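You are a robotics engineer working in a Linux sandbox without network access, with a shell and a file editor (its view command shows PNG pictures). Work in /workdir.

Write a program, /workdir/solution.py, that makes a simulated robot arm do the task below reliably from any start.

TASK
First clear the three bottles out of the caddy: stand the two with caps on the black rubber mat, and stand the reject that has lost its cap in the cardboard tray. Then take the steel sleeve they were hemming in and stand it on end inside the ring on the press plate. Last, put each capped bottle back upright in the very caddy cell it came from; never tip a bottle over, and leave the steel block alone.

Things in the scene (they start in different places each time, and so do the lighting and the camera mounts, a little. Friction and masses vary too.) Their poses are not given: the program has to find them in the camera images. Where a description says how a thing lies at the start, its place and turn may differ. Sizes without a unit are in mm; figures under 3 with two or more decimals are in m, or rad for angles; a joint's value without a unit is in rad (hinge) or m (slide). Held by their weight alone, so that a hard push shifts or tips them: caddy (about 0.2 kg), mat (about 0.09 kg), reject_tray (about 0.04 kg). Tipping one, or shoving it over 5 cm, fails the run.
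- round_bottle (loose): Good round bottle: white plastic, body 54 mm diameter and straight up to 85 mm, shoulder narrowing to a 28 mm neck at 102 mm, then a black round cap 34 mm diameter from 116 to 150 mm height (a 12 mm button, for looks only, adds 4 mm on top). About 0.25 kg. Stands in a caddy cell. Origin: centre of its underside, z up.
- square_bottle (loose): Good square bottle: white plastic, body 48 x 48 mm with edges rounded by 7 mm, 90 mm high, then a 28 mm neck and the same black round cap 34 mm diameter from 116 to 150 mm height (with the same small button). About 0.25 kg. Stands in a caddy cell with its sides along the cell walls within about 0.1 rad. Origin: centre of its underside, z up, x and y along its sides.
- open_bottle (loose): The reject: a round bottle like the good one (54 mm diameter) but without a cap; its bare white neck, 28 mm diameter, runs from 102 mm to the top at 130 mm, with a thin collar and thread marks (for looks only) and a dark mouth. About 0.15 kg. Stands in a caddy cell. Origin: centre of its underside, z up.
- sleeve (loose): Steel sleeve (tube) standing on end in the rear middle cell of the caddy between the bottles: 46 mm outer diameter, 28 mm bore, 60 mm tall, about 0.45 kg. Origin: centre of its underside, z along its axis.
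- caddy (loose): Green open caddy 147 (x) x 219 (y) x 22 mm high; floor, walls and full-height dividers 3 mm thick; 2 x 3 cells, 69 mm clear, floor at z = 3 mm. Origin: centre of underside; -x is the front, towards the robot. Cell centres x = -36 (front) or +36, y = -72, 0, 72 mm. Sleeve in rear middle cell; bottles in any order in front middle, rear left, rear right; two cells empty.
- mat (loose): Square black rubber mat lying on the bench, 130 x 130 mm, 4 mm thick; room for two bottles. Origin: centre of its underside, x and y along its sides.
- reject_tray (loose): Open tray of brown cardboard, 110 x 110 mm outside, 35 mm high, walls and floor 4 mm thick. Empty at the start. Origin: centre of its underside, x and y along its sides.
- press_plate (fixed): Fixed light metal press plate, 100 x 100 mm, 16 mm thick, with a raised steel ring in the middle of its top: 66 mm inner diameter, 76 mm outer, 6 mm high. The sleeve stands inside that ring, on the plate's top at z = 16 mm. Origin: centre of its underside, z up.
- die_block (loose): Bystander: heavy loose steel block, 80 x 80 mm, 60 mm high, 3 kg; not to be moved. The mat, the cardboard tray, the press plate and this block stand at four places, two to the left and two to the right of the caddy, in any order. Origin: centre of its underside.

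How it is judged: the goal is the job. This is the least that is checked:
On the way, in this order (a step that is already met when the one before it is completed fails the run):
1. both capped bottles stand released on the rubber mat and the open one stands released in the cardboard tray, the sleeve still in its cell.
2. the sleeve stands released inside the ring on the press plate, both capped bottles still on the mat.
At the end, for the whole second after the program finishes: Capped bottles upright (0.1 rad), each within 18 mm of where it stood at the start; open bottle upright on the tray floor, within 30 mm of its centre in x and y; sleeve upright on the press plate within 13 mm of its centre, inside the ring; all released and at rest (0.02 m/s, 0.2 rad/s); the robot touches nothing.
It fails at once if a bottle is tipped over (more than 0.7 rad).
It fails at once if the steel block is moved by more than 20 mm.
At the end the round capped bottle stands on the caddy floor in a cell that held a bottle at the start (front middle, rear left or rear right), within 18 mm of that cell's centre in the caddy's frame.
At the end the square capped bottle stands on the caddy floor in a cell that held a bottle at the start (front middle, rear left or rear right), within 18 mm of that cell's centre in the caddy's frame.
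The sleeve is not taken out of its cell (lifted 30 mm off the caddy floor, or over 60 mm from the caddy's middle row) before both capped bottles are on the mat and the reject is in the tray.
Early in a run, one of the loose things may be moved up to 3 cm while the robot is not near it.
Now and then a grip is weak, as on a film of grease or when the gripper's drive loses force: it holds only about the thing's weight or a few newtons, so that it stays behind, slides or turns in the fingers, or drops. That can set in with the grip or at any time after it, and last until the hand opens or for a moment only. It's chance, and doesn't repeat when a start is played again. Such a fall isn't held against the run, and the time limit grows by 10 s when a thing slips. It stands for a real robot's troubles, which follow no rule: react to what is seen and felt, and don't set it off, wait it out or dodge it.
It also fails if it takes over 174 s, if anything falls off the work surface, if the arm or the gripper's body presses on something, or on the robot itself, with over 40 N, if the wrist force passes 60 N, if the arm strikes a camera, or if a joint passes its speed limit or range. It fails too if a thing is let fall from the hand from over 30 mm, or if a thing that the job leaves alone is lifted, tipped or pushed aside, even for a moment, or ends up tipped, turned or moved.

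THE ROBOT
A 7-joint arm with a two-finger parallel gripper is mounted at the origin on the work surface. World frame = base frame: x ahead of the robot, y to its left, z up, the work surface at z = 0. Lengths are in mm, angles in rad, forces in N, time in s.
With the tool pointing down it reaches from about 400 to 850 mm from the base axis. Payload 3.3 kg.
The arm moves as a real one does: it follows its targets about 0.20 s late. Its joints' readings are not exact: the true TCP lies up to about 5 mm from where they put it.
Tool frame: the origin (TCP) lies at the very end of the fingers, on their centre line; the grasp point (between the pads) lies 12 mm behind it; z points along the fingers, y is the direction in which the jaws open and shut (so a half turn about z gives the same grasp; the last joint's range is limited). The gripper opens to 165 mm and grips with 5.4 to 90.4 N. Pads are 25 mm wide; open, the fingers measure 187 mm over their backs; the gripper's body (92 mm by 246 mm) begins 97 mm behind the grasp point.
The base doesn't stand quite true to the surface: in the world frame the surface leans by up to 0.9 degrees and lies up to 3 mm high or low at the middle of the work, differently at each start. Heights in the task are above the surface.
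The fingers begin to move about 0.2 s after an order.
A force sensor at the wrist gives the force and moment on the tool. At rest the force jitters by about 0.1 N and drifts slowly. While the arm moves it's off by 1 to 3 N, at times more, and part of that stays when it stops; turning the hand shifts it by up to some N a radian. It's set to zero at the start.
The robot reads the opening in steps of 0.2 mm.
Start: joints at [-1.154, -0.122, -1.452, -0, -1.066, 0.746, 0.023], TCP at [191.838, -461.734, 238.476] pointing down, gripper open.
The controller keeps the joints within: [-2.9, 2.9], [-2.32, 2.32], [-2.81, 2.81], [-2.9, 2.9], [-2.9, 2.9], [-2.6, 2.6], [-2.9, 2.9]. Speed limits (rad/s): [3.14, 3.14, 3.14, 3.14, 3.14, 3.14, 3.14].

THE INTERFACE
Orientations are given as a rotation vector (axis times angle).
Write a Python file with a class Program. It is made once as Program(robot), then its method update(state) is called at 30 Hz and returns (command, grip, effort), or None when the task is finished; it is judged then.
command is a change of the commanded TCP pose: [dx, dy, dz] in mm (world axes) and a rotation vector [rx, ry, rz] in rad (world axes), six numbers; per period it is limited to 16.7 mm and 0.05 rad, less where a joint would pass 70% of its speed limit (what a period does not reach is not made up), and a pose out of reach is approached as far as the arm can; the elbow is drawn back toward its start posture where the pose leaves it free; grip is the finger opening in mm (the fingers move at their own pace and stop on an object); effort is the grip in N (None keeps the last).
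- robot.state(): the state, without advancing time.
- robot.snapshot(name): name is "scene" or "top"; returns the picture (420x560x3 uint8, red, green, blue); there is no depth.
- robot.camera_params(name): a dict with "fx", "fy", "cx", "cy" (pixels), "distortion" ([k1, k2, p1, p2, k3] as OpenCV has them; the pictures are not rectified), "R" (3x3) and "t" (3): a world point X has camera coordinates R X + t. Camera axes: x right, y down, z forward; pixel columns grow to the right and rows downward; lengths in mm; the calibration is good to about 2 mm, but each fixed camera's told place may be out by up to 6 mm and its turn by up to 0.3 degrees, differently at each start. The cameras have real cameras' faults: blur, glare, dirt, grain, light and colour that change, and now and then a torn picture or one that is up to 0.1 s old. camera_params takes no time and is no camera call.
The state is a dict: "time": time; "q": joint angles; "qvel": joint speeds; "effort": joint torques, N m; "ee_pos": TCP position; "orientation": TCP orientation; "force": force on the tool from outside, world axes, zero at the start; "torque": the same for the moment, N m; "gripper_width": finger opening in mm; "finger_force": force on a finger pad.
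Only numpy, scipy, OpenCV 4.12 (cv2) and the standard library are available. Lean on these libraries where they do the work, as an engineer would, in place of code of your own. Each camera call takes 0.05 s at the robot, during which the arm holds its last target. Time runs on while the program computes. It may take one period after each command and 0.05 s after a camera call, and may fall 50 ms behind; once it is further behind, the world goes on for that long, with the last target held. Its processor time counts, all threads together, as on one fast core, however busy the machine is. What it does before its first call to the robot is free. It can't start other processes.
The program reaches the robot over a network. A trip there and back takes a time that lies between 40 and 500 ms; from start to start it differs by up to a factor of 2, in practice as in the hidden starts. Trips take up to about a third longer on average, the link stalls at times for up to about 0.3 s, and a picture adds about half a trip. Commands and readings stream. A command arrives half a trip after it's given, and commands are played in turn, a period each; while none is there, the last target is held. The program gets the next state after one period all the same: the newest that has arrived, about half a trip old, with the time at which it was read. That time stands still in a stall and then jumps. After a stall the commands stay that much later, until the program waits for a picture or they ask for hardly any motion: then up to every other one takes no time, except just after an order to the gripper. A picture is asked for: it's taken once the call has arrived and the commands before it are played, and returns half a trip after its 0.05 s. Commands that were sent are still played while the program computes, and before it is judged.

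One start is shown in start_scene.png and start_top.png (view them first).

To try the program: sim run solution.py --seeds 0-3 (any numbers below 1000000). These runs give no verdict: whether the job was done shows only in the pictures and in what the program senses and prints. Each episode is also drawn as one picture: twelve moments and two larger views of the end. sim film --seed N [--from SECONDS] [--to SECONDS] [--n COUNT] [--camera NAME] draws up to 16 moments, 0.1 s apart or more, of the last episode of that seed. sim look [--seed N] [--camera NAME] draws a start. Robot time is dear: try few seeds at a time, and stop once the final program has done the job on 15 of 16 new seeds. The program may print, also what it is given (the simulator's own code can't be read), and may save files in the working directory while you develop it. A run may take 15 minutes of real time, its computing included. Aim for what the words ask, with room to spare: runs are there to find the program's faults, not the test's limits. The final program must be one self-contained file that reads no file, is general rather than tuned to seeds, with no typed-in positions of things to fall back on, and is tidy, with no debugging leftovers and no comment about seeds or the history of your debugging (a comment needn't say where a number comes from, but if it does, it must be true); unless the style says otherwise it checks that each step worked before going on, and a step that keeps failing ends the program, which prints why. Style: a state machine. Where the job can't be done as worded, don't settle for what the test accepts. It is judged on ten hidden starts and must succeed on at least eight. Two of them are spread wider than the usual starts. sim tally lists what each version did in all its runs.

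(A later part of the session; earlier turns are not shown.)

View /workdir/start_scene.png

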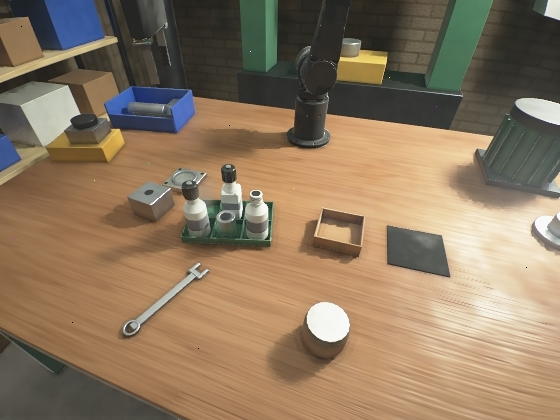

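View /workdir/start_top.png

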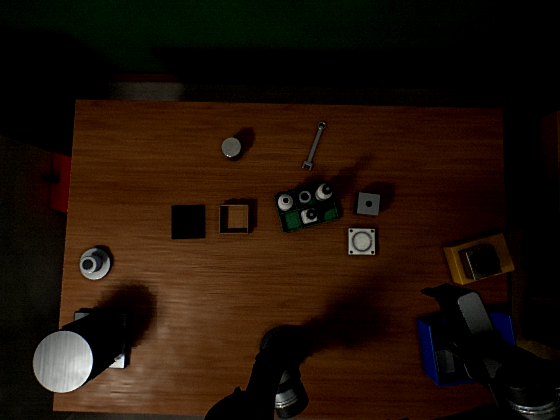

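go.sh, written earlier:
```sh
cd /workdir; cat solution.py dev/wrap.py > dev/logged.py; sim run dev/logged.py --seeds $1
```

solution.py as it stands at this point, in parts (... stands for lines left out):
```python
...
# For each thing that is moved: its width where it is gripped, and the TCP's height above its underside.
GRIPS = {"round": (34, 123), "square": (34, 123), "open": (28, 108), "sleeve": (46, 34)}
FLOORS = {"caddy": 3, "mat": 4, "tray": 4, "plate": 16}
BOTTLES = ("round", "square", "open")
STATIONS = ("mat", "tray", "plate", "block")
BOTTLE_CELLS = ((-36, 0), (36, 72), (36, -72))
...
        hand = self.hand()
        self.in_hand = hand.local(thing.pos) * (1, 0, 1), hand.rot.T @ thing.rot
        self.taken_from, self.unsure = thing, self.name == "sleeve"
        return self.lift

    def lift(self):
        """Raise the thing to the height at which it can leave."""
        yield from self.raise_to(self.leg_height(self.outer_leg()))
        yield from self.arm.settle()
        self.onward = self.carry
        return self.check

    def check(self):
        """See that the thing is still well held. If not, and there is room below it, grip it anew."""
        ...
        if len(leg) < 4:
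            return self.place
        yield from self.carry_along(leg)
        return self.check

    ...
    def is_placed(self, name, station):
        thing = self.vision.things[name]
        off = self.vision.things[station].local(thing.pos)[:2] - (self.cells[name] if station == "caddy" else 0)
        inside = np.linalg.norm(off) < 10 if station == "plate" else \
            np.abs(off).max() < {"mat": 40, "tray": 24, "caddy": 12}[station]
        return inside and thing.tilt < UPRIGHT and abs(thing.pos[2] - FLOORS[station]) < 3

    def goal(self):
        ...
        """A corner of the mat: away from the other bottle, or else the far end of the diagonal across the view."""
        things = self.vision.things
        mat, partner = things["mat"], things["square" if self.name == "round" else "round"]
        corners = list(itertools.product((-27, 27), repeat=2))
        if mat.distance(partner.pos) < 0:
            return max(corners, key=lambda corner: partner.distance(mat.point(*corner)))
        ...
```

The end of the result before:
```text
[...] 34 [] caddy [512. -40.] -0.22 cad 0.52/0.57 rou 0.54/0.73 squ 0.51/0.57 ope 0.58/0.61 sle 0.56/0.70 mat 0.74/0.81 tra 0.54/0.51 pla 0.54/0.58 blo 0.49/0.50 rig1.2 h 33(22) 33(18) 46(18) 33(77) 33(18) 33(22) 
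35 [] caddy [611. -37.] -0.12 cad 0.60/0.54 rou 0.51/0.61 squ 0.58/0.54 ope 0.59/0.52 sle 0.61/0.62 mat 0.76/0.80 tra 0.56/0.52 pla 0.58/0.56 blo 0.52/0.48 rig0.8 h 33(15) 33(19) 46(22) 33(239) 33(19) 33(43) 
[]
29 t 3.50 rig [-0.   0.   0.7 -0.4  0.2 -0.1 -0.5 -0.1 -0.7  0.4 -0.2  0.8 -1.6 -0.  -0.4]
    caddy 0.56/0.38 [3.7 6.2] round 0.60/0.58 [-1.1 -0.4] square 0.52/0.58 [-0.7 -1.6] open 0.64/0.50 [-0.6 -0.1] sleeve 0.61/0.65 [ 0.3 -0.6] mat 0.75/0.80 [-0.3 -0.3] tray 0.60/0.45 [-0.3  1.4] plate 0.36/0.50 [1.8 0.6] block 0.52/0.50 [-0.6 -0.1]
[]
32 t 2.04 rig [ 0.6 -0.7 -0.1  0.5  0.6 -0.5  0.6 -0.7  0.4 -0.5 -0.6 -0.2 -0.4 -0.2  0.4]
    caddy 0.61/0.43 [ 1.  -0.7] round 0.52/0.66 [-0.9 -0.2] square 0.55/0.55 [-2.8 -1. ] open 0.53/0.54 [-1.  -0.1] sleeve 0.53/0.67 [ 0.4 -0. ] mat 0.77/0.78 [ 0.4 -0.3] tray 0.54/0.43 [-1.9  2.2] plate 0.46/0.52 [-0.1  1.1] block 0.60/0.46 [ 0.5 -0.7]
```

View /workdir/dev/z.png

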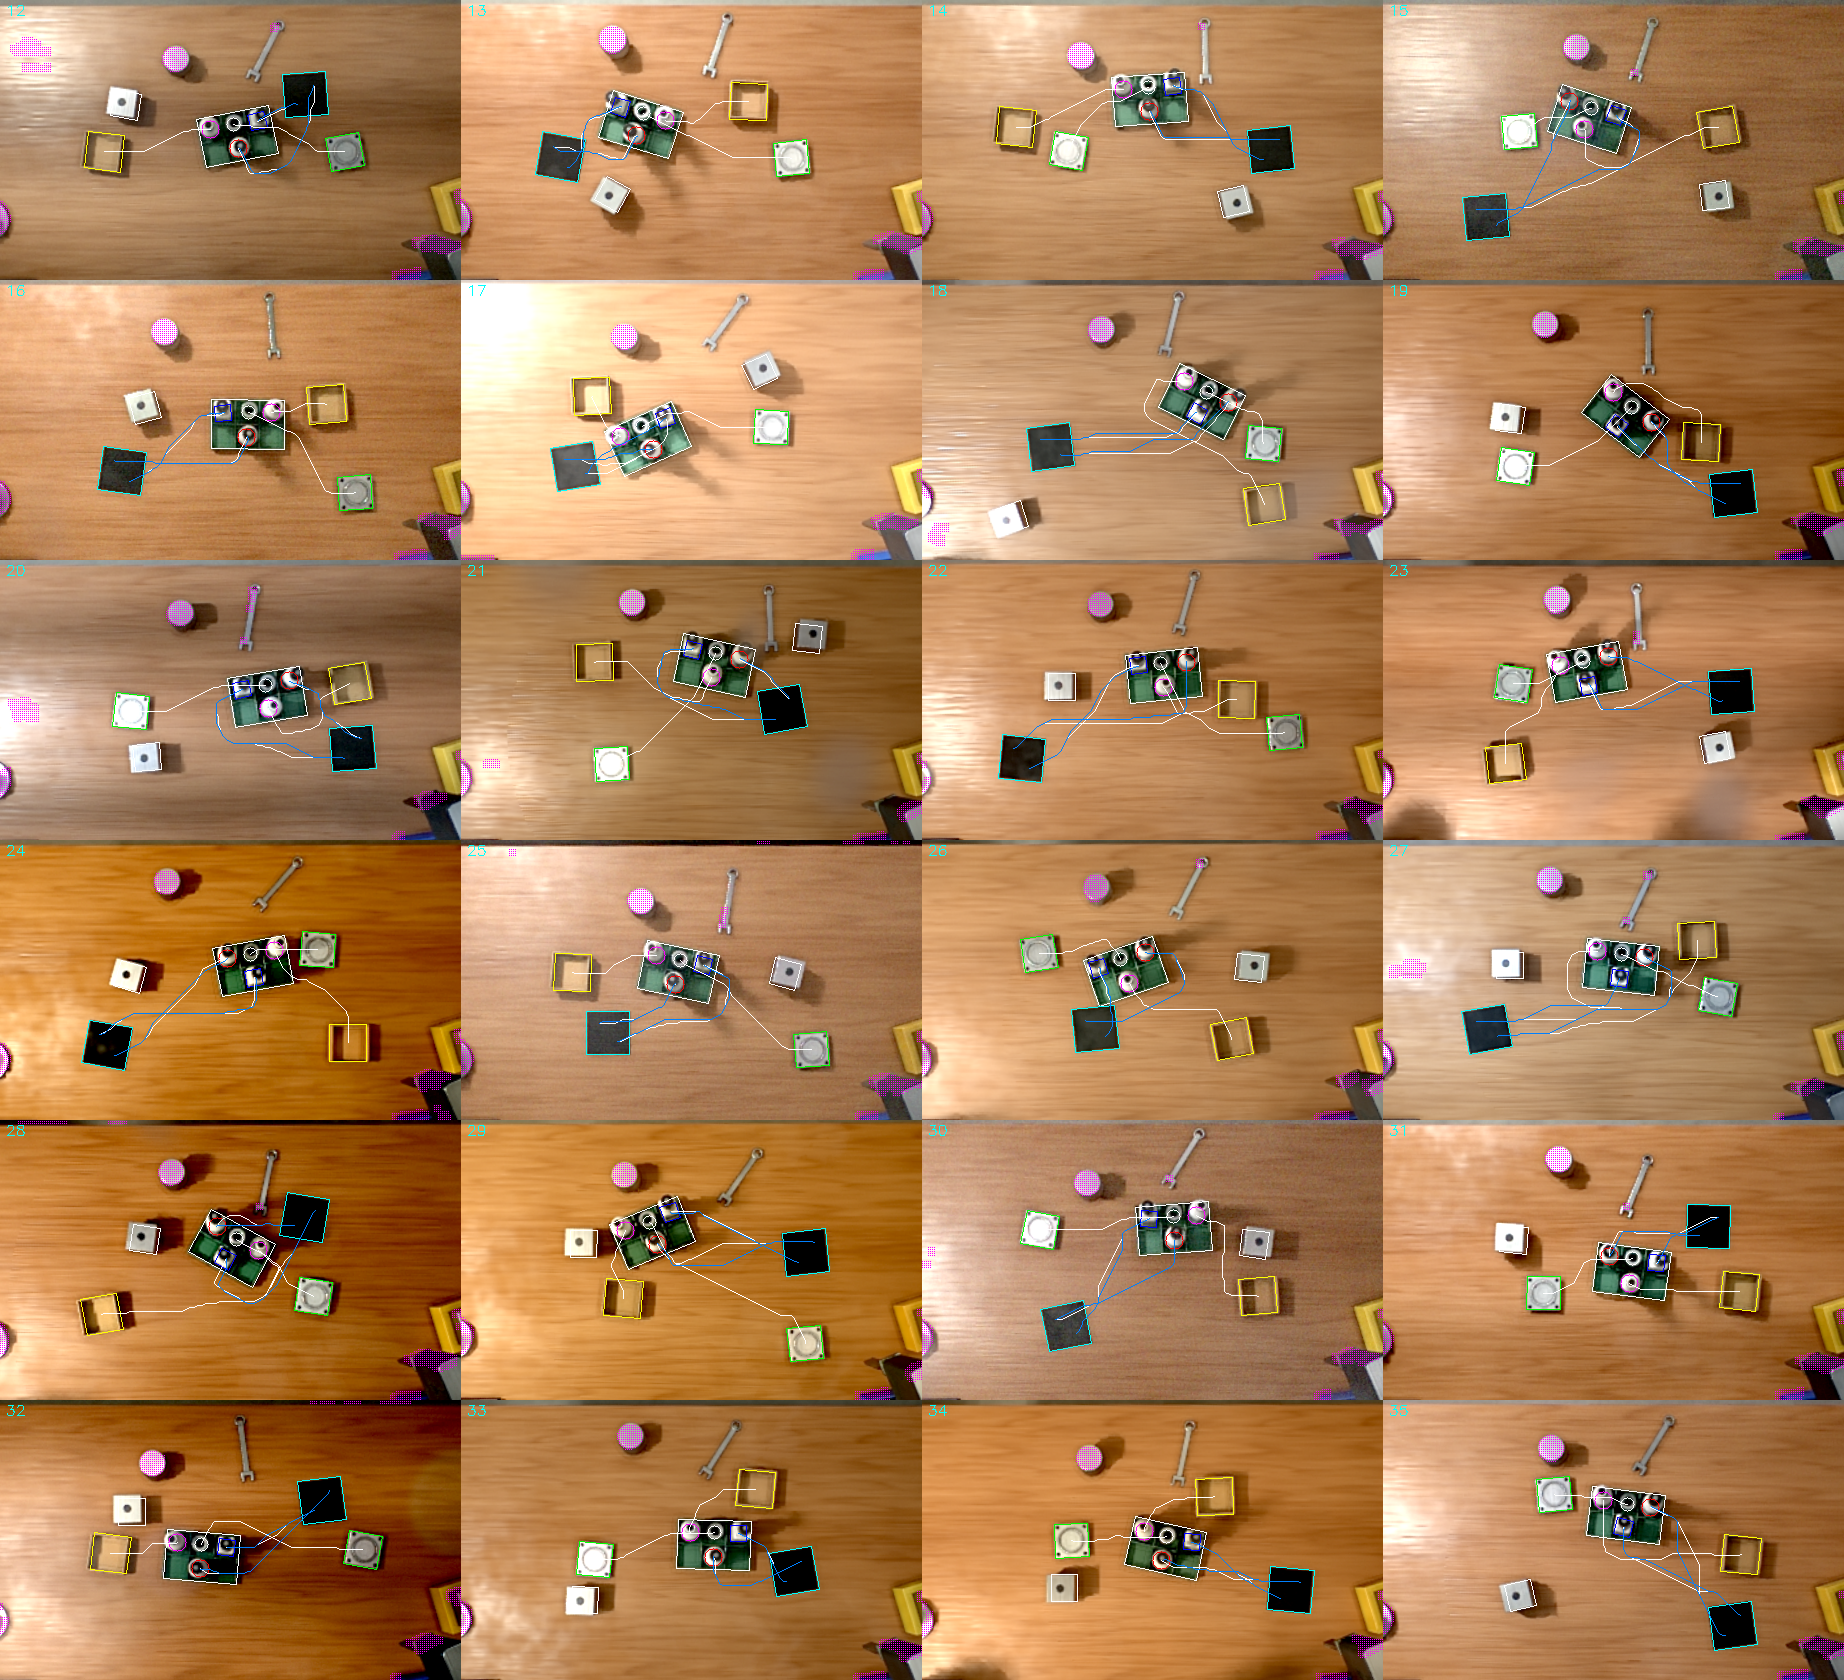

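```bash
cd /workdir; python3 - <<'E'
s=open('solution.py').read()
def rep(a,b):
    global s
    assert a in s,a
    s=s.replace(a,b)
rep('''        self.onward = self.carry
        return self.check''','''        return self.check''')
rep('''        return self.lift
''','''        self.onward = self.carry
        return self.lift
''')
i=s.index('        inside = np.linalg.norm(off) < 10'); j=s.index('        return inside')
s=s[:i]+'''        if station == "mat":
            off = np.abs(off) - MAT_SPOT
        inside = np.linalg.norm(off, 2 if station == "plate" else np.inf) < LEEWAY[station]
'''+s[j:]
rep('(-27, 27), repeat','(-MAT_SPOT, MAT_SPOT), repeat')
rep('BOTTLES = (','''LEEWAY = {"caddy": 12, "mat": 10, "tray": 24, "plate": 10}      # how far from its spot a placed thing may stand
MAT_SPOT = 27               # the bottles stand on a diagonal of the mat, this far from its middle in x and y
BOTTLES = (''')
open('solution.py','w').write(s)
E
awk 'length>120{print FILENAME": "FNR}' solution.py; sed -n 1,70p solution.py; sed -n '/^class Vision/,/^# -.* routes/p' solution.py
```

```bash
cd /workdir; sed -n '/^# -.* arm/,$p' solution.py
```

```bash
cd /workdir; sh dev/go.sh 17-19;  sh dev/go.sh 32
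```

```text
solution.py: 702
"""Clear three bottles from a caddy, stand the sleeve on the press plate, and put the capped bottles back.

Vision fits edge models of the things, and of the fingers, to the pictures of both cameras. A state machine
(class Program) moves one thing at a time: it carries it low, sets it down by feel, and looks to check each step.
Lengths are in mm, angles in rad, forces in N.
"""
import itertools
from collections import Counter, deque
from dataclasses import dataclass, field, replace

import cv2
import numpy as np
from scipy import sparse
from scipy.optimize import least_squares
from scipy.sparse.csgraph import dijkstra
from scipy.spatial.transform import Rotation

cv2.setNumThreads(1)

RATE = 30                   # control periods a second
TRAVEL_HEIGHT = 195         # of the empty hand's TCP, clear of every bottle
CARRY_HEIGHT = 32           # least height of a carried thing's underside
CARRY_CLEARANCE = 11        # over whatever it passes
TRAVEL_SPEED, APPROACH_SPEED, CARRY_SPEED, TOUCH_SPEED = 320, 90, 130, 16
TURN_SPEED = 0.9
GRIP_EFFORT = 40
FINGER_ROOM = 32            # how much wider than a thing the fingers open
MAX_SLIDE = 7               # of a thing in the fingers, before it is gripped anew
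TOUCH_FORCE = 3.0           # rise in the upward force that tells of a touchdown
BUMP_FORCE = 10.0           # change in force that tells of a collision
SEEN = 0.27                 # least edge support of a thing that is taken as seen
UPRIGHT = 0.09              # most lean of a thing that is taken as standing
MAX_TRIES = 5               # of one step, before the program gives up

# For each thing that is moved: its width where it is gripped, and the TCP's height above its underside.
GRIPS = {"round": (34, 123), "square": (34, 123), "open": (28, 108), "sleeve": (46, 34)}
FLOORS = {"caddy": 3, "mat": 4, "tray": 4, "plate": 16}
LEEWAY = {"caddy": 12, "mat": 10, "tray": 24, "plate": 10}      # how far from its spot a placed thing may stand
MAT_SPOT = 27               # the bottles stand on a diagonal of the mat, this far from its middle in x and y
BOTTLES = ("round", "square", "open")
STATIONS = ("mat", "tray", "plate", "block")
BOTTLE_CELLS = ((-36, 0), (36, 72), (36, -72))
SLEEVE_CELL = (36, 0)

# A plan of the bench, on which things are looked for and routes are laid.
PLAN_STEP = 3.0
PLAN_X, PLAN_Y = np.arange(120, 960, PLAN_STEP), np.arange(-690, 691, PLAN_STEP)
PLAN_XY = np.stack(np.meshgrid(PLAN_X, PLAN_Y, indexing="ij"), axis=-1)
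PLAN_RADIUS = np.linalg.norm(PLAN_XY, axis=-1)
WORK_AREA = (PLAN_RADIUS > 330) & (PLAN_RADIUS < 880) & (PLAN_XY[..., 0] > 200) & (np.abs(PLAN_XY[..., 1]) < 620)
WORK_MIDDLE = np.array([550.0, 0, 0])
ROUTE_XY = PLAN_XY[::2, ::2]

# Standard deviations of each camera's turn and place, then of the bench's lean and height.
RIG_DOUBT = np.array(2 * (3 * [0.0025] + 3 * [3.0]) + [0.008, 0.008, 1.8])

# Ways in which a fit may move a thing, each as the most that one fit may add to the arguments of Thing.moved.
SLIDE_AND_TURN, RISE, LEAN = np.split(np.diag([5, 5, 0.15, 5, 0.1, 0.1]), [3, 4])

UP = np.array([0, 0, 1.0])
POINTING_DOWN = np.diag([1.0, -1, -1])


# ---------------------------------------------------------------- shapes
# Things are placed in the bench frame: the world frame, leaned and lifted so that z = 0 is the surface.


def rot_z(angle):
    c, s = np.cos(angle), np.sin(angle)
    return np.array([[c, -s, 0], [s, c, 0], [0, 0, 1.0]])
class Vision:
    """Knows where the cameras, the bench and the things are."""

    def __init__(self, camera_params):
        self.cameras = {name: Camera(params) for name, params in camera_params.items()}
        self.things = {}
        self.arm = []               # the hand and forearm, which hide things
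        self.sightings = []         # of the fingers: (place, directions seen in, offset from the arm's reading)
        self.clutter = np.zeros(ROUTE_XY.shape[:2], bool)
        self.set_rig(np.zeros(15))

    def set_rig(self, rig):
        """`rig` is each camera's error in turn and place, then the bench's lean and height."""
        self.rig = rig
        self.bench_R = cv2.Rodrigues(np.array([rig[12], rig[13], 0.0]))[0]
        self.bench_t = WORK_MIDDLE - self.bench_R @ WORK_MIDDLE + (0, 0, rig[14])
        for i, camera in enumerate(self.cameras.values()):
            camera.correct(rig[6 * i:6 * i + 6], self.bench_R, self.bench_t)

    def others(self, name):
        return [thing for key, thing in self.things.items() if key != name] + self.arm

    def adjust(self, seen):
        """Fit the rig and all things together; `seen(camera, name)` is roughly where that camera shows a thing."""
        names = list(self.things)
        start = [self.things[name] for name in names]
        matches = [[match_edges(camera, seen(camera, name), self.others(name), 1.5) for name in names]
                   for camera in self.cameras.values()]

        def placed(x):
            self.set_rig(x[:15] * RIG_DOUBT)
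            return [thing.moved(*d * (10, 10, 0.2)) for thing, d in zip(start, x[15:].reshape(-1, 3))]

        def errors(x):
            things = placed(x)
            return np.concatenate([edge_errors(camera, thing, m) for camera, row in zip(self.cameras.values(), matches)
                                   for thing, m in zip(things, row)] + [x[:15], 0.1 * x[15:]])

        def soft_edges(z):
            root = np.sqrt(1 + z / 0.1)
            rho = np.array([0.2 * (root - 1), 1 / root, -5 / root ** 3])
            priors = slice(-len(x0), None)
            rho[0, priors], rho[1, priors], rho[2, priors] = z[priors], 1, 0
            return rho

        x0 = np.concatenate([self.rig / RIG_DOUBT, np.zeros(3 * len(names))])
        self.things.update(zip(names, placed(least_squares(errors, x0, loss=soft_edges, max_nfev=6).x)))

    def find_caddy(self):
        """Find the caddy roughly, by its colour."""
        shape = SHAPES["caddy"]
        green = 0
        for camera in self.cameras.values():
            r, g, b = cv2.split(cv2.blur(camera.plan_view(camera.picture, 12), (3, 3)))
            green = green + np.clip(10 * (g - np.maximum(r, b)) / (g + 15), 0, 1)
        yaws = np.arange(-1.2, 1.21, 0.1)
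        size = tuple(int(2 * half / PLAN_STEP) | 1 for half in shape.half[::-1])
        fits = np.array([filter_turned(green, yaw, lambda image: cv2.blur(image, size)) for yaw in yaws]) * WORK_AREA
        k, i, j = np.unravel_index(fits.argmax(), fits.shape)
        return Thing(shape, np.array([PLAN_X[i], PLAN_Y[j], 0]), yaws[k])

    def find_contents(self, cameras, caddy, reach):
        """Fit the caddy within a reach of a pose, find the sleeve, and tell which bottle stands in which cell."""
        others = self.others("caddy")
        caddy = refine(cameras, search(cameras, caddy, others, disc(reach), reach / 100), others)
        self.things = {"caddy": caddy}

        def in_cell(name, cell):
            return Thing(SHAPES[name], caddy.point(*cell, 3), caddy.yaw)

        sleeve = in_cell("sleeve", SLEEVE_CELL)
        fits = {}
        for name, cell in itertools.product(BOTTLES, BOTTLE_CELLS):
            others = [caddy, sleeve] + [in_cell("round", c) for c in BOTTLE_CELLS if c != cell]
            bottle = refine(cameras, search(cameras, in_cell(name, cell), others, disc(14)), others)
            capped = self.cap_darkness(bottle)
            fits[name, cell] = bottle, score(cameras, bottle, others) + (-capped if name == "open" else capped) / 2
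        cells = max(itertools.permutations(BOTTLE_CELLS), key=lambda cs: sum(fits[f][1] for f in zip(BOTTLES, cs)))
        self.things.update({name: fits[name, cell][0] for name, cell in zip(BOTTLES, cells)})
        others = self.others("sleeve")
        self.things["sleeve"] = refine(cameras, search(cameras, sleeve, others, disc(14)), others)
        return dict(zip(BOTTLES, cells))

    def register(self):
        """Make the top camera agree with the scene camera on the things found so far."""
        top, shifts = self.cameras["top"], disc(24, 1.5)
        support = sum(edge_support(top, thing, thing.visible_edges(top, self.others(name)), shifts).mean(axis=1)
                      for name, thing in self.things.items())
        shift = shifts[support.argmax(), :2]
        self.adjust(lambda camera, name: self.things[name].moved(*shift * (camera is top)))

    def cap_darkness(self, bottle):
        """How much darker than its shoulder a bottle is where a cap would be, from 0 to 1."""
        camera = self.cameras["scene"]
        front = unit((camera.eye - bottle.pos) * (1, 1, 0))
        points = np.array([bottle.point(0, 0, z) + radius * front for radius, z in ((17, 122), (20, 93))])
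        cap, shoulder = sample(cv2.blur(camera.picture, (3, 3)), camera.project(points)[None])[0].mean(axis=1)
        return np.clip(1 - cap / (shoulder + 1), 0, 1)

    def find_stations(self):
        """Find the mat, the tray, the plate and the block by their square tops."""
        cameras = list(self.cameras.values())
        known = list(self.things.values())
        yaws = np.linspace(-np.pi / 4, np.pi / 4, 15, endpoint=False)
        clear = self.things["caddy"].distance(PLAN_XY)
        candidates = []
        for name, half, top in (("mat", 65, 4), ("tray", 53, 35), ("plate", 50, 16), ("block", 40, 60)):
            maps = square_maps(cameras, half, top, yaws)
            best = maps.max(axis=0) * (WORK_AREA & (clear > half - 10))
            options = []
            for _ in range(4):
                i, j = np.unravel_index(best.argmax(), best.shape)
                thing = Thing(SHAPES[name], np.array([PLAN_X[i], PLAN_Y[j], 0]), yaws[maps[:, i, j].argmax()])
                thing = search(cameras, thing, known, disc(6), 0.1)
                options.append((thing, score(cameras, thing, known) + best[i, j]))
                best[max(i - 15, 0):i + 16, max(j - 15, 0):j + 16] = 0
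            candidates.append(options)

        def merit(choice):
            overlaps = sum(a.distance(b.pos) < 30 for (a, _), (b, _) in itertools.combinations(choice, 2))
            return sum(value for _, value in choice) - 10 * overlaps

        for name, (thing, _) in zip(STATIONS, max(itertools.product(*candidates), key=merit)):
            self.things[name] = refine(cameras, thing, known)

    def find_clutter(self):
        """Mark where something stands that is neither bare wood nor one of the known things."""
        top = self.cameras["top"]
        r, _, b = cv2.split(cv2.blur(top.plan_view(top.picture, 30), (3, 3))[::2, ::2])
        warmth = np.uint8(255 * np.clip((r - b) / (r + b + 10), 0, 1))
        wood = cv2.medianBlur(warmth, 41)
        clutter = (warmth < 0.55 * wood) & (wood > 20)
        for thing in self.things.values():
            points = np.insert(ROUTE_XY[clutter], 2, 30, axis=1)
            clutter[clutter] = (thing.distance(points) > 25) & ~thing.hides(points, top.eye, 10)
        self.clutter = cv2.morphologyEx(np.uint8(clutter), cv2.MORPH_OPEN, np.ones((4, 4))) > 0

    def survey(self):
        """Find everything afresh. Returns the cell of each bottle and the things that aren't clearly seen."""
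        self.things = {}
        self.set_rig(np.zeros(15))
        self.find_contents([self.cameras["scene"]], self.find_caddy(), 24)
        self.register()
        cells = self.find_contents(list(self.cameras.values()), self.things["caddy"], 10)
        self.find_stations()
        self.adjust(lambda camera, name: search([camera], self.things[name], self.others(name), disc(9, 1.5)))
        for _ in range(2):
            self.adjust(lambda camera, name: self.things[name])
        self.find_clutter()
        return cells, [name for name in self.things if not self.showing(name, self.cameras.values())]

    def showing(self, name, cameras, thing=None):
        """The cameras that clearly show a thing at its known pose, or at the given one."""
        return [camera for camera in cameras if score([camera], thing or self.things[name], self.others(name)) > SEEN]

    def floor_under(self, pos):
        return np.max([z * (self.things[name].distance(pos) < 0) for name, z in FLOORS.items()], axis=0)

    def track(self, name, cameras, needed=False):
        """Follow a standing thing that may have shifted; a needed one is measured anew. Returns whether it is seen."""
        thing, others = self.things[name], self.others(name)
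        cameras = [camera for camera in cameras if len(thing.visible_edges(camera, others))
                   > 0.25 * len(thing.visible_edges(camera, []))]
        here = score(cameras, thing, others)
        if not cameras or (here > 0.45 and not needed):
            return bool(cameras)
        found = search(cameras, thing, others, disc(36, 3.0), 0.2)
        for start in (found, thing):
            clear = self.showing(name, cameras, start)
            if not clear:
                continue
            found = refine(clear, start, others)
            if np.linalg.norm(found.pos - thing.pos) < 4:
                self.things[name] = found if needed else thing
                return True
            if score(cameras, found, others) > max(here + 0.06, 0 if needed else 0.38):
                self.shift(name, found)
                return True
        return bool(self.showing(name, cameras))

    def shift(self, name, pose):
        """Note a thing's new pose; what stands in the caddy goes along with it."""
        old = self.things[name]
        if name == "caddy":
            for key in GRIPS:
                content = self.things[key]
                if old.distance(content.pos) < 0 and content.pos[2] < 10:
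                    self.things[key] = Thing(content.shape, pose.point(*old.local(content.pos)),
                                             content.yaw + pose.yaw - old.yaw, content.lean)
        self.things[name] = pose

    def find_fallen(self, name, near):
        """Look for a thing that got away near a place; it may have come to lean on something."""
        cameras, others, shape = list(self.cameras.values()), self.others(name), SHAPES[name]

        def best_place(lean):
            thing = Thing(shape, near * (1, 1, 0) + UP * shape.half[0] * np.linalg.norm(lean),
                          self.things[name].yaw, lean)
            shifts = disc(110, 4.0 if lean.any() else 2.5)
            shifts[:, 2] = self.floor_under(thing.pos + shifts)
            for key in (GRIPS.keys() | {"block"}) - {name}:
                shifts = shifts[self.things[key].distance(thing.pos + shifts) > 15]
            return search(cameras, thing, self.arm, shifts)

        def fitted(thing, ways):
            thing = search(cameras, thing, others, disc(4), np.pi / 4)
            return refine(cameras, refine(cameras, thing, others, ways), others, ways)

        def support(thing):
            return score(cameras, thing, others)

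        thing = fitted(best_place(np.zeros(2)), SLIDE_AND_TURN)
        if support(thing) < 0.5:
            leans = [tilt * rot_z(a)[:2, 0] for tilt in (0.15, 0.35) for a in np.arange(8) * np.pi / 4]
            starts = sorted(map(best_place, leans), key=support)[-3:]
            leaning = max((fitted(start, np.vstack([SLIDE_AND_TURN, RISE, LEAN])) for start in starts), key=support)
            if support(leaning) > support(thing) + 0.08:
                thing = leaning
        if max(score([camera], thing, others) for camera in cameras) < SEEN + 0.08:
            return False
        self.things[name] = thing
        return True

    def find_held(self, name):
        """Measure how a held thing lies, as it may have slid or swung between the pads."""
        cameras, others, expected = [self.cameras["scene"]], self.others(name), self.things[name]
        hand = self.arm[0]
        level, rising = cameras[0].across(expected.pos)
        shifts = np.array([a * level + z * UP for a in np.arange(-6, 7, 1.5) for z in np.arange(-30, 10, 1.5)])

        def swung(angle):
            turn, pivot = Rotation.from_rotvec(angle * hand.rot[:, 1]).as_matrix(), hand.point(0, 0, 12)
            start = Thing.from_pose(expected.shape, pivot + turn @ (expected.pos - pivot), turn @ expected.rot)
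            return search(cameras, start, others, shifts)

        def support(thing):
            return score(cameras, thing, others)

        # One camera can't tell height from distance: a small mismatch is shared between them, a large one is a slide.
        thing = swung(0)
        if abs(thing.pos[2] - expected.pos[2]) > 5:
            thing = refine(cameras, thing, others, shifting([level, UP], 3))
        else:
            thing = refine(cameras, expected.moved(*level[:2] * (level @ (thing.pos - expected.pos))), others,
                           shifting([level, rising], 4))
        if support(thing) < 0.4:
            leaning = max(map(swung, (-0.5, -0.4, -0.3, -0.2, -0.1, 0.1, 0.2, 0.3, 0.4, 0.5)), key=support)
            if support(leaning) > support(thing) + 0.1:
                thing = leaning
        if support(thing) > SEEN:
            self.things[name] = thing

    def sight_fingers(self, offset):
        """Note how far the fingers are seen from the arm's reading; `offset` is what is allowed for already."""
        camera, hand = self.cameras["scene"], self.arm[0]
        axes = camera.across(hand.pos)
        expected = self.hand_offset(hand.pos) - offset
        found = search([camera], hand, [], expected + disc(7 if self.sightings else 12, 1.0, axes))
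        # Only the edges across the fingers' ends tell how far along the fingers the fit belongs.
        edges, along = hand.shape.edges, unit(np.diff(camera.project(hand.pos + np.outer((0, 9), UP)), axis=0))[0]
        ends = replace(hand.shape, edges=edges[np.abs(camera.outline(hand, edges)[1] @ along) > 0.5])
        rise = found.pos[2] - hand.pos[2] - expected[2]
        tips = search([camera], replace(found, shape=ends), [], np.outer(np.arange(-9, 9.1, 0.5) - rise, UP))
        found = refine([camera], replace(tips, shape=hand.shape), [], shifting(axes[:1], 2))
        if score([camera], found, []) > SEEN + 0.05:
            seen_in = axes if score([camera], tips, []) > SEEN + 0.05 else axes[:1]
            self.sightings.append((hand.pos, seen_in, offset + found.pos - hand.pos))

    def hand_offset(self, pos):
        """Where the hand is seen, less where the arm reads it to be; sightings count more the nearer they are."""
        def errors(offset):
            return np.concatenate([offset / 4] + [axes @ (offset - seen) / np.hypot(1.2, 0.008 * np.linalg.norm(at - pos))
                                                  for at, axes, seen in self.sightings])

        return least_squares(errors, np.zeros(3), loss="soft_l1").x


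# ---------------------------------------------------------------- routes
```

```text
# ---------------------------------------------------------------- arm

class Trouble(Exception):
    """Something felt that ends the present motion."""


class Arm:
    """Motions in the world frame, as generators of one command a period."""

    def __init__(self):
        self.state = None
        self.pos = self.rot = None          # the commanded pose
        self.opening = 165.0
        self.held_width = None
        self.faltered = False               # the pads' force has dipped since this was last cleared
        self.recent = deque(maxlen=4)

    def read(self, state):
        if self.state is None or state["time"] > self.state["time"]:
            self.recent.append(state)
        self.state = state
        self.faltered |= self.is_holding() and not self.is_firm()
        if self.pos is None:
            self.pos, self.rot = self.pose()

    def pose(self):
        return np.array(self.state["ee_pos"]), Rotation.from_rotvec(self.state["orientation"])

    def force(self):
        return np.mean([state["force"] for state in self.recent], axis=0)

    def is_holding(self):
        return bool(self.held_width) and self.state["gripper_width"] > self.held_width - 4

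    def is_firm(self):
        return min(state["finger_force"] for state in self.recent) > 0.9 * GRIP_EFFORT

    def step(self, shift=np.zeros(3), turn=np.zeros(3)):
        if self.held_width and not self.is_holding():
            raise Trouble("it slipped out of the fingers")
        self.pos, self.rot = self.pos + shift, Rotation.from_rotvec(turn) * self.rot
        return np.concatenate([shift, turn])

    def wait(self, seconds):
        for _ in range(round(seconds * RATE)):
            yield self.step()

    def settle(self, least=0.25):
        """Wait for the arm to come to rest, then command from where it is."""
        yield from self.wait(least)
        for _ in range(2 * RATE):
            first, last = self.recent[0], self.recent[-1]
            speed = np.linalg.norm(last["ee_pos"] - first["ee_pos"]) / max(last["time"] - first["time"], 1e-3)
            if speed < 3 and np.linalg.norm(last["ee_pos"] - self.pos) < 8:
                break
            yield self.step()
        self.pos, self.rot = self.pose()

    def follow(self, points, rot=None, speed=APPROACH_SPEED, guard=BUMP_FORCE):
        """Move smoothly through the points while turning to the orientation."""
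        points = np.vstack([self.pos, points])
        along = np.append(0, np.linalg.norm(np.diff(points, axis=0), axis=1).cumsum())
        turn = np.zeros(3) if rot is None else (rot * self.rot.inv()).as_rotvec()
        count = int(RATE * max(along[-1] / speed, np.linalg.norm(turn) / TURN_SPEED)) + 1
        places = np.linspace(0, along[-1], count + 1)
        shifts = np.diff([np.interp(places, along, axis) for axis in points.T], axis=1)
        window = np.hanning(int(8 + speed / 25))[1:-1]
        steps = np.vstack([shifts, np.outer(turn / count, np.ones(count))])
        rest = self.force()
        for step in np.transpose([np.convolve(row, window / window.sum()) for row in steps]):
            if np.linalg.norm(self.force() - rest) > guard:
                yield from self.back_off()
                raise Trouble("the hand ran into something")
            yield self.step(step[:3], step[3:])

    def back_off(self):
        """Take the command back to where the arm has got to, so that it stops pressing."""
        gap = self.pose()[0] - self.pos
        count = int(np.linalg.norm(gap) / 12) + 1
        for _ in range(count):
            yield self.step(gap / count)

    def touch_down(self, lowest):
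        """Sink until the load is borne or the TCP is at the lowest height. Returns the height it got to."""
        rest = self.force()[2]
        while self.state["force"][2] - rest < TOUCH_FORCE and self.pose()[0][2] > lowest + 1:
            # The command is never far below the arm, which bounds the force however late the readings are.
            yield self.step(-UP * np.clip(self.pos[2] - max(self.pose()[0][2] - 6.5, lowest), 0, TOUCH_SPEED / RATE))
            rest += 0.05 * (self.state["force"][2] - rest)
        height = self.pose()[0][2]
        yield self.step(UP * (height - self.pos[2]))
        return height

    def close(self, width):
        """Close gently on a thing of that width. Returns whether it is held firmly."""
        while self.opening > width - 4:
            self.opening -= 2
            yield self.step()
        self.opening = 0
        for _ in range(RATE):
            yield self.step()
            if min(state["finger_force"] for state in self.recent) > 1:
                break
        yield from self.wait(0.1)
        self.held_width = width if self.is_firm() and abs(self.state["gripper_width"] - width) < 3 else None
        return self.is_holding()

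    def open(self, opening):
        self.opening, self.held_width = opening, None
        for _ in range(2 * RATE):
            yield self.step()
            if self.state["gripper_width"] > opening - 3:
                break


# ---------------------------------------------------------------- the job

class Program:
    """The state machine. Each state is a generator of commands that returns the next state."""

    def __init__(self, robot):
        self.robot = robot
        self.arm = Arm()
        self.vision = Vision({name: robot.camera_params(name) for name in ("scene", "top")})
        self.offset = np.zeros(3)           # where the hand is seen, less where the arm reads it to be
        self.cells = {}                     # where each bottle came from
        self.stages = []                    # what is left to do: lists of (thing, station)
        self.name = self.station = None     # the move under way
        self.in_hand = None                 # pose of the held thing in the hand's frame
        self.taken_from = None              # its pose before it was lifted
        self.onward = None                  # the state that follows a check
        self.unsure = False                 # the sleeve may rest on the ring, which looks much like standing in it
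        self.just_found = False             # it was located with the arm out of the way, and not touched since
        self.tries = Counter()
        self.commands = self.run()

    def update(self, state):
        self.arm.read(state)
        command = next(self.commands, None)
        return None if command is None else (command, self.arm.opening, GRIP_EFFORT)

    def run(self):
        state = self.survey
        while state:
            try:
                state = yield from state()
            except Trouble as trouble:
                state = self.retry(self.check if self.in_hand and self.arm.is_holding() else self.recover, str(trouble))

    def retry(self, state, reason):
        """The state to go on in after a failed step, or the last state if the step keeps failing."""
        self.tries[self.name, self.station] += 1
        step = f"{self.name} to {self.station}" if self.name else "survey"
        if self.tries[self.name, self.station] > MAX_TRIES:
            print(f"Giving up on {step}: {reason}.")
            return self.give_up
        print(f"{self.arm.state['time']:.1f} s, {step}: {reason}; trying again.")
        return state

    # ---- states

    def survey(self):
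        """Find everything and lay out the job."""
        yield from self.arm.wait(0.1)
        self.take_pictures("scene", "top")
        self.cells, unseen = self.vision.survey()
        if unseen:
            return self.retry(self.survey, "can't find the " + ", ".join(unseen))
        front_first = sorted(BOTTLES, key=self.cells.get)
        cleared = [(name, "tray" if name == "open" else "mat") for name in front_first]
        returned = [(name, "caddy") for name in reversed(front_first) if name != "open"]
        self.stages = [cleared, cleared + [("sleeve", "plate")], [("open", "tray"), ("sleeve", "plate")] + returned]
        return self.choose

    def choose(self):
        """Take up the first move of the present stage that isn't seen to be done."""
        yield self.arm.step()
        while self.stages:
            for self.name, self.station in self.stages[0]:
                if not self.is_placed(self.name, self.station):
                    return self.approach
            self.stages.pop(0)
        print(f"Job done in {self.arm.state['time']:.1f} s.")
        return None

    def approach(self):
        """Hover over the thing, and measure both it and the fingers."""
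        self.arm.opening = GRIPS[self.name][0] + FINGER_ROOM
        yield from self.travel(self.grip_pose())
        self.look(("scene", "top"), fingers=True)
        seen = self.vision.track(self.name, self.vision.cameras.values(), needed=True)
        if not seen and not self.just_found:
            return self.retry(self.recover, "it isn't seen where it was")
        self.just_found = False
        return self.grasp

    def grasp(self):
        """Go down round the thing and close on it."""
        thing, width = self.thing, GRIPS[self.name][0]
        hand = self.grip_pose()
        self.offset = self.vision.hand_offset(hand.pos)
        above = hand.point(0, 0, TRAVEL_HEIGHT - 10 - hand.pos[2])
        yield from self.move([above], hand.rot)
        yield from self.move([hand.pos], hand.rot)
        yield from self.arm.settle()
        if not (yield from self.arm.close(width)):
            yield from self.let_go()
            return self.retry(self.approach, "the grip isn't firm")
        hand = self.hand()
        self.in_hand = hand.local(thing.pos) * (1, 0, 1), hand.rot.T @ thing.rot
        self.taken_from, self.unsure = thing, self.name == "sleeve"
        self.onward = self.carry
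        return self.lift

    def lift(self):
        """Raise the thing to the height at which it can leave."""
        yield from self.raise_to(self.leg_height(self.outer_leg()))
        yield from self.arm.settle()
        return self.check

    def check(self):
        """See that the thing is still well held. If not, and there is room below it, grip it anew."""
        yield from self.arm.settle(0)
        self.measure_held()
        slide = -self.in_hand[0][2] - GRIPS[self.name][1]
        if (slide > MAX_SLIDE or self.thing.tilt > UPRIGHT or not self.arm.is_firm()) and self.has_room_below():
            return self.retry(self.set_down, f"the grip is poor (slid {slide:.0f} mm, leans {self.thing.tilt:.2f})")
        return self.onward

    def carry(self):
        """Carry the thing to just short of the station."""
        leg = self.outer_leg()
        self.onward = self.place
        if len(leg) < 4:
            return self.place
        yield from self.carry_along(leg)
        return self.check

    def place(self):
        """Carry the thing over its spot and lower it by feel."""
        yield from self.carry_along(self.route())
        if self.arm.faltered:
            self.measure_held()
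            if self.thing.tilt > UPRIGHT or np.linalg.norm((self.thing.pos - self.goal().pos)[:2]) > 6:
                return self.retry(self.place, "it shifted in the fingers")
        floor = FLOORS[self.station]
        too_high = yield from self.lower_to(floor)
        if too_high > 9:
            yield from self.arm.settle()
            self.measure_held()
            if self.thing.pos[2] > floor + 7 or self.thing.tilt > UPRIGHT:
                return self.retry(self.place, "it didn't come down flat on the floor")
        self.unsure = self.station == "plate" and too_high > 4.5
        return self.release

    def release(self):
        """Let go, rise, and see that the thing stands where it should."""
        yield from self.let_go()
        self.look(("scene",), fingers=True)
        seen = self.vision.track(self.name, [self.vision.cameras["scene"]], needed=True)
        if not seen or not self.is_placed(self.name, self.station):
            return self.retry(self.recover, "it isn't seen to stand where it should")
        if self.unsure:
            return self.retry(self.approach, "it may rest on the ring")
        return self.choose

    def set_down(self):
        """Stand a poorly held thing where it is."""
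        yield from self.stand_upright()
        yield from self.lower_to(self.vision.floor_under(self.held().pos))
        yield from self.let_go()
        return self.approach

    def recover(self):
        """Draw the arm out of the cameras' way and find the thing again."""
        yield from self.let_go()
        near = self.thing.pos
        side = bearing(near) + (0.7 if bearing(near) < -0.3 else -0.7)
        yield from self.travel(Thing(None, rot_z(side) @ (450, 0, 0), np.pi + side))
        self.look(("scene", "top"))
        if not self.vision.find_fallen(self.name, near):
            return self.retry(self.recover, "it can't be found standing")
        self.just_found = True
        return self.approach if self.unsure else self.choose

    def give_up(self):
        """Set down whatever is held and draw the hand clear."""
        if self.in_hand and self.arm.is_holding():
            self.arm.held_width = None      # a slip is no longer reacted to
            yield from self.lower_to(0)
        if self.name:
            yield from self.let_go()
        return None

    # ---- where things are and belong

    @property
    def thing(self):
        return self.vision.things[self.name]

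    def obstacles(self):
        return [thing for name, thing in self.vision.things.items() if name != self.name]

    def hand(self):
        """The hand in the bench frame."""
        pos, rot = self.arm.pose()
        vision = self.vision
        return Thing.from_pose(hand_shape(self.arm.state["gripper_width"]),
                               (pos - vision.bench_t) @ vision.bench_R + self.offset,
                               vision.bench_R.T @ rot.as_matrix() @ POINTING_DOWN)

    def held(self):
        hand = self.hand()
        return Thing.from_pose(self.thing.shape, hand.point(*self.in_hand[0]), hand.rot @ self.in_hand[1])

    def is_placed(self, name, station):
        thing = self.vision.things[name]
        off = self.vision.things[station].local(thing.pos)[:2] - (self.cells[name] if station == "caddy" else 0)
        if station == "mat":
            off = np.abs(off) - MAT_SPOT
        inside = np.linalg.norm(off, 2 if station == "plate" else np.inf) < LEEWAY[station]
        return inside and thing.tilt < UPRIGHT and abs(thing.pos[2] - FLOORS[station]) < 3

    def goal(self):
        """The pose in which the held thing is to stand."""
        thing, station = self.thing, self.vision.things[self.station]
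        spot = self.cells[self.name] if self.station == "caddy" else (0, 0)
        if self.station == "mat":
            spot = self.mat_spot()
        goal = Thing(thing.shape, station.point(*spot, FLOORS[self.station]), thing.yaw)
        if self.station == "caddy" and not thing.shape.round:
            goal.yaw += wrap(station.yaw - thing.yaw, np.pi / 2)
        elif self.station == "plate":
            yaw = self.hand().yaw
            goal.yaw += clear_yaw(goal, GRIPS[self.name], self.obstacles(), yaw) - yaw
        return goal

    def mat_spot(self):
        """A corner of the mat: away from the other bottle, or else the far end of the diagonal across the view."""
        things = self.vision.things
        mat, partner = things["mat"], things["square" if self.name == "round" else "round"]
        corners = list(itertools.product((-MAT_SPOT, MAT_SPOT), repeat=2))
        if mat.distance(partner.pos) < 0:
            return max(corners, key=lambda corner: partner.distance(mat.point(*corner)))
        across = self.vision.cameras["scene"].across(mat.pos)[0]
        across *= np.sign(across @ (mat.pos - things["caddy"].pos))
        return max(corners, key=lambda corner: across @ mat.point(*corner))

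    def grip_pose(self):
        """The hand's pose to grip the thing: along its axis, with the jaws across the view if there is room."""
        thing, grip = self.thing, GRIPS[self.name]
        view = bearing(self.vision.cameras["scene"].eye - thing.pos)
        if thing.tilt > UPRIGHT:
            view = wrap(bearing(thing.lean), np.pi)
        yaw = clear_yaw(thing, grip, self.obstacles(), np.pi + view)
        return Thing(None, thing.point(0, 0, grip[1]), yaw, thing.lean)

    def has_room_below(self):
        """Whether the held thing is over bare bench, or over the flat spot that it was taken from."""
        thing = self.thing
        if np.linalg.norm(thing.pos[:2] - self.taken_from.pos[:2]) < 6:
            return self.taken_from.tilt < UPRIGHT
        return all(other.distance(thing.pos) > footprint_radius(thing) + 4 for other in self.obstacles())

    def route(self):
        return plan_route(self.held(), self.goal().pos, self.obstacles(), self.vision.clutter)

    def outer_leg(self):
        """The part of the route before the thing comes over the station."""
        route = self.route()
        over = self.vision.things[self.station].distance(route) < footprint_radius(self.thing) + 10
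        return route[:max(over.argmax(), 1)]

    def leg_height(self, leg):
        return route_height(self.thing, leg, self.obstacles())

    # ---- looking

    def take_pictures(self, *names):
        for name in names:
            self.vision.cameras[name].take([self.robot.snapshot(name) for _ in range(3)])

    def look(self, names, fingers=False):
        """Take pictures and follow whatever has shifted, other than the thing being moved."""
        vision = self.vision
        self.take_pictures(*names)
        hand = self.hand()
        vision.arm = [hand, Thing(FOREARM, hand.pos, bearing(hand.pos))]
        if fingers:
            vision.sight_fingers(self.offset)
        cameras = [vision.cameras[name] for name in names]
        for name in vision.things:
            if name != self.name:
                vision.track(name, cameras, needed=name in (self.station, "caddy"))

    def measure_held(self):
        """Look at the held thing and note how it lies in the hand. If it is hidden, the last measure stands."""
        self.vision.things[self.name] = self.held()
        self.arm.faltered = False
        self.look(("scene",))
        self.vision.find_held(self.name)
        hand = self.hand()
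        self.in_hand = hand.local(self.thing.pos), hand.rot.T @ self.thing.rot

    # ---- moving, in the bench frame

    def move(self, points, rot=None, speed=APPROACH_SPEED, guard=BUMP_FORCE):
        vision = self.vision
        turn = None if rot is None else Rotation.from_matrix(vision.bench_R @ rot @ POINTING_DOWN)
        yield from self.arm.follow((np.array(points) - self.offset) @ vision.bench_R.T + vision.bench_t,
                                   turn, speed, guard)

    def travel(self, goal):
        """Swing the empty hand round the base to hover over a pose."""
        start, end = ((bearing(p), np.hypot(*p[:2]), z) for p, z in
                      ((self.hand().pos, self.hand().pos[2]), (goal.pos, TRAVEL_HEIGHT)))
        points = [rot_z(angle) @ (radius, 0, z) for angle, radius, z in np.linspace(start, end, 12)[1:]]
        yield from self.move(points, rot_z(goal.yaw), TRAVEL_SPEED, 2 * BUMP_FORCE)
        yield from self.arm.settle()

    def raise_to(self, height):
        """Raise the held thing's underside to at least that height, and right it."""
        rise = height - self.held().pos[2]
        if rise > 2:
            yield from self.move([self.hand().pos + rise * UP], guard=2 * BUMP_FORCE)
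        if self.held().tilt > UPRIGHT:
            yield from self.arm.settle()
            yield from self.stand_upright()

    def stand_upright(self):
        """Turn the held thing upright about its foot."""
        thing = self.held()
        if thing.tilt > UPRIGHT:
            rot = rot_z(thing.yaw) @ self.in_hand[1].T
            yield from self.move([thing.pos - rot @ self.in_hand[0]], rot)
            yield from self.arm.settle()

    def carry_along(self, route):
        """Carry the held thing upright along a route, turning it to the goal's yaw."""
        height, yaw, goal = self.leg_height(route), self.held().yaw, self.goal()
        yield from self.raise_to(height)
        rots = [rot_z(yaw + turn) @ self.in_hand[1].T for turn in np.linspace(0, wrap(goal.yaw - yaw), len(route))]
        points = [np.append(xy, height) - rot @ self.in_hand[0] for xy, rot in zip(route, rots)]
        yield from self.move(points[1:], rots[-1], CARRY_SPEED)
        yield from self.arm.settle()

    def lower_to(self, floor):
        """Lower the held thing by feel. Returns how far above the floor's height it touched."""
        expected = self.arm.pos[2] - (self.held().pos[2] - floor)
        reached = yield from self.arm.touch_down(expected - 9)
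        yield from self.arm.wait(0.2)
        return reached - expected

    def let_go(self):
        """Open the fingers and rise to the travel height; the thing is taken to stand below where it was held."""
        if self.in_hand:
            thing = self.held()
            self.vision.things[self.name] = Thing(
                thing.shape, np.append(thing.pos[:2], self.vision.floor_under(thing.pos)), thing.yaw)
            self.in_hand = None
        yield from self.arm.open(GRIPS[self.name][0] + FINGER_ROOM)
        yield from self.arm.follow([self.arm.pos + UP * max(TRAVEL_HEIGHT - self.hand().pos[2], 0)],
                                   speed=2 * APPROACH_SPEED, guard=np.inf)
        yield from self.arm.settle()
```

```text
seed 17: ran (127.82 s, 5.4 s of it while the program computed)
  peaks (forces smoothed over 0.04 s; joint_speed as a share of its limit): {'wrist_N': 21.62, 'joint_speed': 0.33}
  printed:
    6s square>mat e[-2.   3.2  0. ] n1 held([-0.5 -0.   0.5] t0.00 s0.57) held([ 0.6  0.3 -0.6] t0.00 s0.54) td0.5 off[27.9 26.5] sc0.54
    27s round>mat e[-3.4  2.   0.3] n3 held([-1.2  0.9  0.2] t0.00 s0.57) held([ 0.8 -0.4 -0.9] t0.00 s0.54) td-0.1 off[-26.6 -27.8] sc0.57
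    47s open>tray e[-3.8  1.   0.2] n5 held([-1.2  0.7  0.5] t0.00 s0.57) held([-1.6  1.9  0.3] t0.00 s0.49) td0.4 off[-1.8 -0.2] sc0.41
    69s sleeve>plate e[-3.9  1.2  0.2] n6 held([-0.9  0.6  0.3] t0.00 s0.58) held([-0.8  1.4 -0.7] t0.00 s0.53) td-0.7 off[1.5 0.6] sc0.54
    88s round>caddy e[-4.  0. -0.] n7 held([-0.1 -0.5  0. ] t0.00 s0.57) held([-1.6  1.6  0.7] t0.00 s0.55) td0.3 off[ 0.1 -1.5] sc0.49
    109s square>caddy e[-4.2  0.  -0.2] n9 held([-0.3 -0.4  0.2] t0.00 s0.48) held([-1.2  0.5  1. ] t0.00 s0.53) td0.8 off[ 0.8 -1.9] sc0.58
    Job done in 126.4 s.
    first [-3.7  2.5  0. ]
    log 18
seed 18: ran (113.85 s, 5.58 s of it while the program computed)
  peaks (forces smoothed over 0.04 s; joint_speed as a share of its limit): {'wrist_N': 19.64, 'joint_speed': 0.28}
  printed:
    6s round>mat e[ 1.1 -1.  -1.7] n1 held([-0.2 -0.3  0.3] t0.00 s0.50) held([ 0.5 -0.4 -0.6] t0.00 s0.52) td-0.6 off[28.5 27.3] sc0.58
    23s square>mat e[ 0.7 -1.1 -1.7] n3 held([-0.4  0.9  0.2] t0.00 s0.52) held([ 0.7 -1.2 -1. ] t0.00 s0.46) td-1.1 off[-26.2 -26.3] sc0.49
    41s open>tray e[ 0.5 -1.4 -1.9] n5 held([-0.2  0.1  0.3] t0.00 s0.60) held([ 0.5 -1.1 -0.6] t0.00 s0.57) td-0.3 off[0.1 0.3] sc0.55
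    58s sleeve>plate e[ 0.4 -1.4 -2. ] n7 held([-0.3  1.1  0.2] t0.00 s0.42) held([-1.5  2.7 -0.3] t0.00 s0.39) td0.1 off[1.  1.5] sc0.44
    79s square>caddy e[-0.2 -1.5 -2.7] n9 held([-0.2 -0.1  0.3] t0.00 s0.51) held([ 0.1  0.8 -0. ] t0.00 s0.54) td0.6 off[-0.5  2.3] sc0.59
    97s round>caddy e[ 0.  -1.5 -2.4] n11 held([-0.4 -0.2  0.4] t0.00 s0.56) held([-0.4 -0.6  0.3] t0.00 s0.59) td1.0 off[-2.7  3.4] sc0.51
    Job done in 112.3 s.
    first [ 0.2 -1.3 -2.5]
    log 16
seed 19: ran (115.72 s, 5.56 s of it while the program computed)
  peaks (forces smoothed over 0.04 s; joint_speed as a share of its limit): {'wrist_N': 19.74, 'joint_speed': 0.27}
  printed:
    5s square>mat e[-0.9  1.   0.8] n1 held([-0.7  0.4  0.6] t0.00 s0.54) held([-0.7  1.6 -0.4] t0.00 s0.47) td-0.8 off[ 27.1 -27.7] sc0.47
    24s round>mat e[-1.7  1.3  0.4] n2 held([-0.7  0.7  0.3] t0.00 s0.57) held([-0.7  1.4 -0.3] t0.00 s0.50) td-0.6 off[-29.6  24.7] sc0.50
    41s open>tray e[-2.   1.2  0.5] n3 held([-0.5  0.4  0.3] t0.00 s0.58) held([-0.8  0.8  0.2] t0.00 s0.57) td-0.3 off[-3.2 -0.9] sc0.42
    61s sleeve>plate e[-2.5  1.2  0.4] n5 held([-0.4  0.6  0.1] t0.00 s0.56) held([-0.1 -3.3 -0. ] t0.00 s0.38) td1.2 off[1.2 1.3] sc0.51
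    81s round>caddy e[-3.8  1.7  0.3] n7 held([-0.7  0.8  0.2] t0.00 s0.53) held([ 1.  -1.2 -0.3] t0.00 s0.57) td0.5 off[0.5 0. ] sc0.52
    99s square>caddy e[-3.5  1.6  0.3] n8 held([-0.8  0.5  0.5] t0.00 s0.44) held([ 0.6 -1.  -0.1] t0.00 s0.51) td1.4 off[ 1.8 -1.1] sc0.58
    Job done in 114.3 s.
    first [-2.4  0.6  0. ]
    log 17
seed 17 drawn, picture: /workdir/pics/film_57_17.png
seed 18 drawn, picture: /workdir/pics/film_57_18.png
seed 19 drawn, picture: /workdir/pics/film_57_19.png
3 run
seed 32: ran (122.27 s, 4.78 s of it while the program computed)
  peaks (forces smoothed over 0.04 s; joint_speed as a share of its limit): {'wrist_N': 19.96, 'joint_speed': 0.23}
  printed:
    5s round>mat e[-1.6  3.1  2.1] n1 held([-0.5 -0.1  0.5] t0.00 s0.54) held([-1.   0.6  0.4] t0.00 s0.57) td0.4 off[ 26.7 -28.4] sc0.58
    26s square>mat e[-3.3  3.5  0.9] n3 held([-0.4 -0.   0.4] t0.00 s0.54) held([-0.5 -0.   0.5] t0.00 s0.57) td0.2 off[-27.8  27. ] sc0.56
    45s open>tray e[-4.3  2.7  0.4] n5 held([-0.1  0.5  0.1] t0.00 s0.58) held([ 0.6 -1.3 -0.8] t0.00 s0.60) td-0.3 off[1.2 1.1] sc0.55
    64s sleeve>plate e[-4.2  2.9  0.6] n7 held([-0.6  0.9  0.5] t0.00 s0.36) held([-1.7  0.   1.6] t0.00 s0.44) td0.4 off[ 0.1 -1.2] sc0.54
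    85s square>caddy e[-6.2  2.9  0.6] n9 held([-0.9  0.6  0.2] t0.00 s0.56) held([-0.2  0.8 -0.2] t0.00 s0.56) td0.6 off[0.1 0.3] sc0.55
    103s round>caddy e[-6.  3.  1.] n11 held([-0.5  0.2  0.2] t0.00 s0.61) held([ 0.2  0.2 -0.4] t0.00 s0.54) td0.3 off[ 0.7 -0.9] sc0.57
    Job done in 120.9 s.
    first [-3.1  3.3  1.5]
    log 19
seed 32 drawn, picture: /workdir/pics/film_58_32.png
1 run
```

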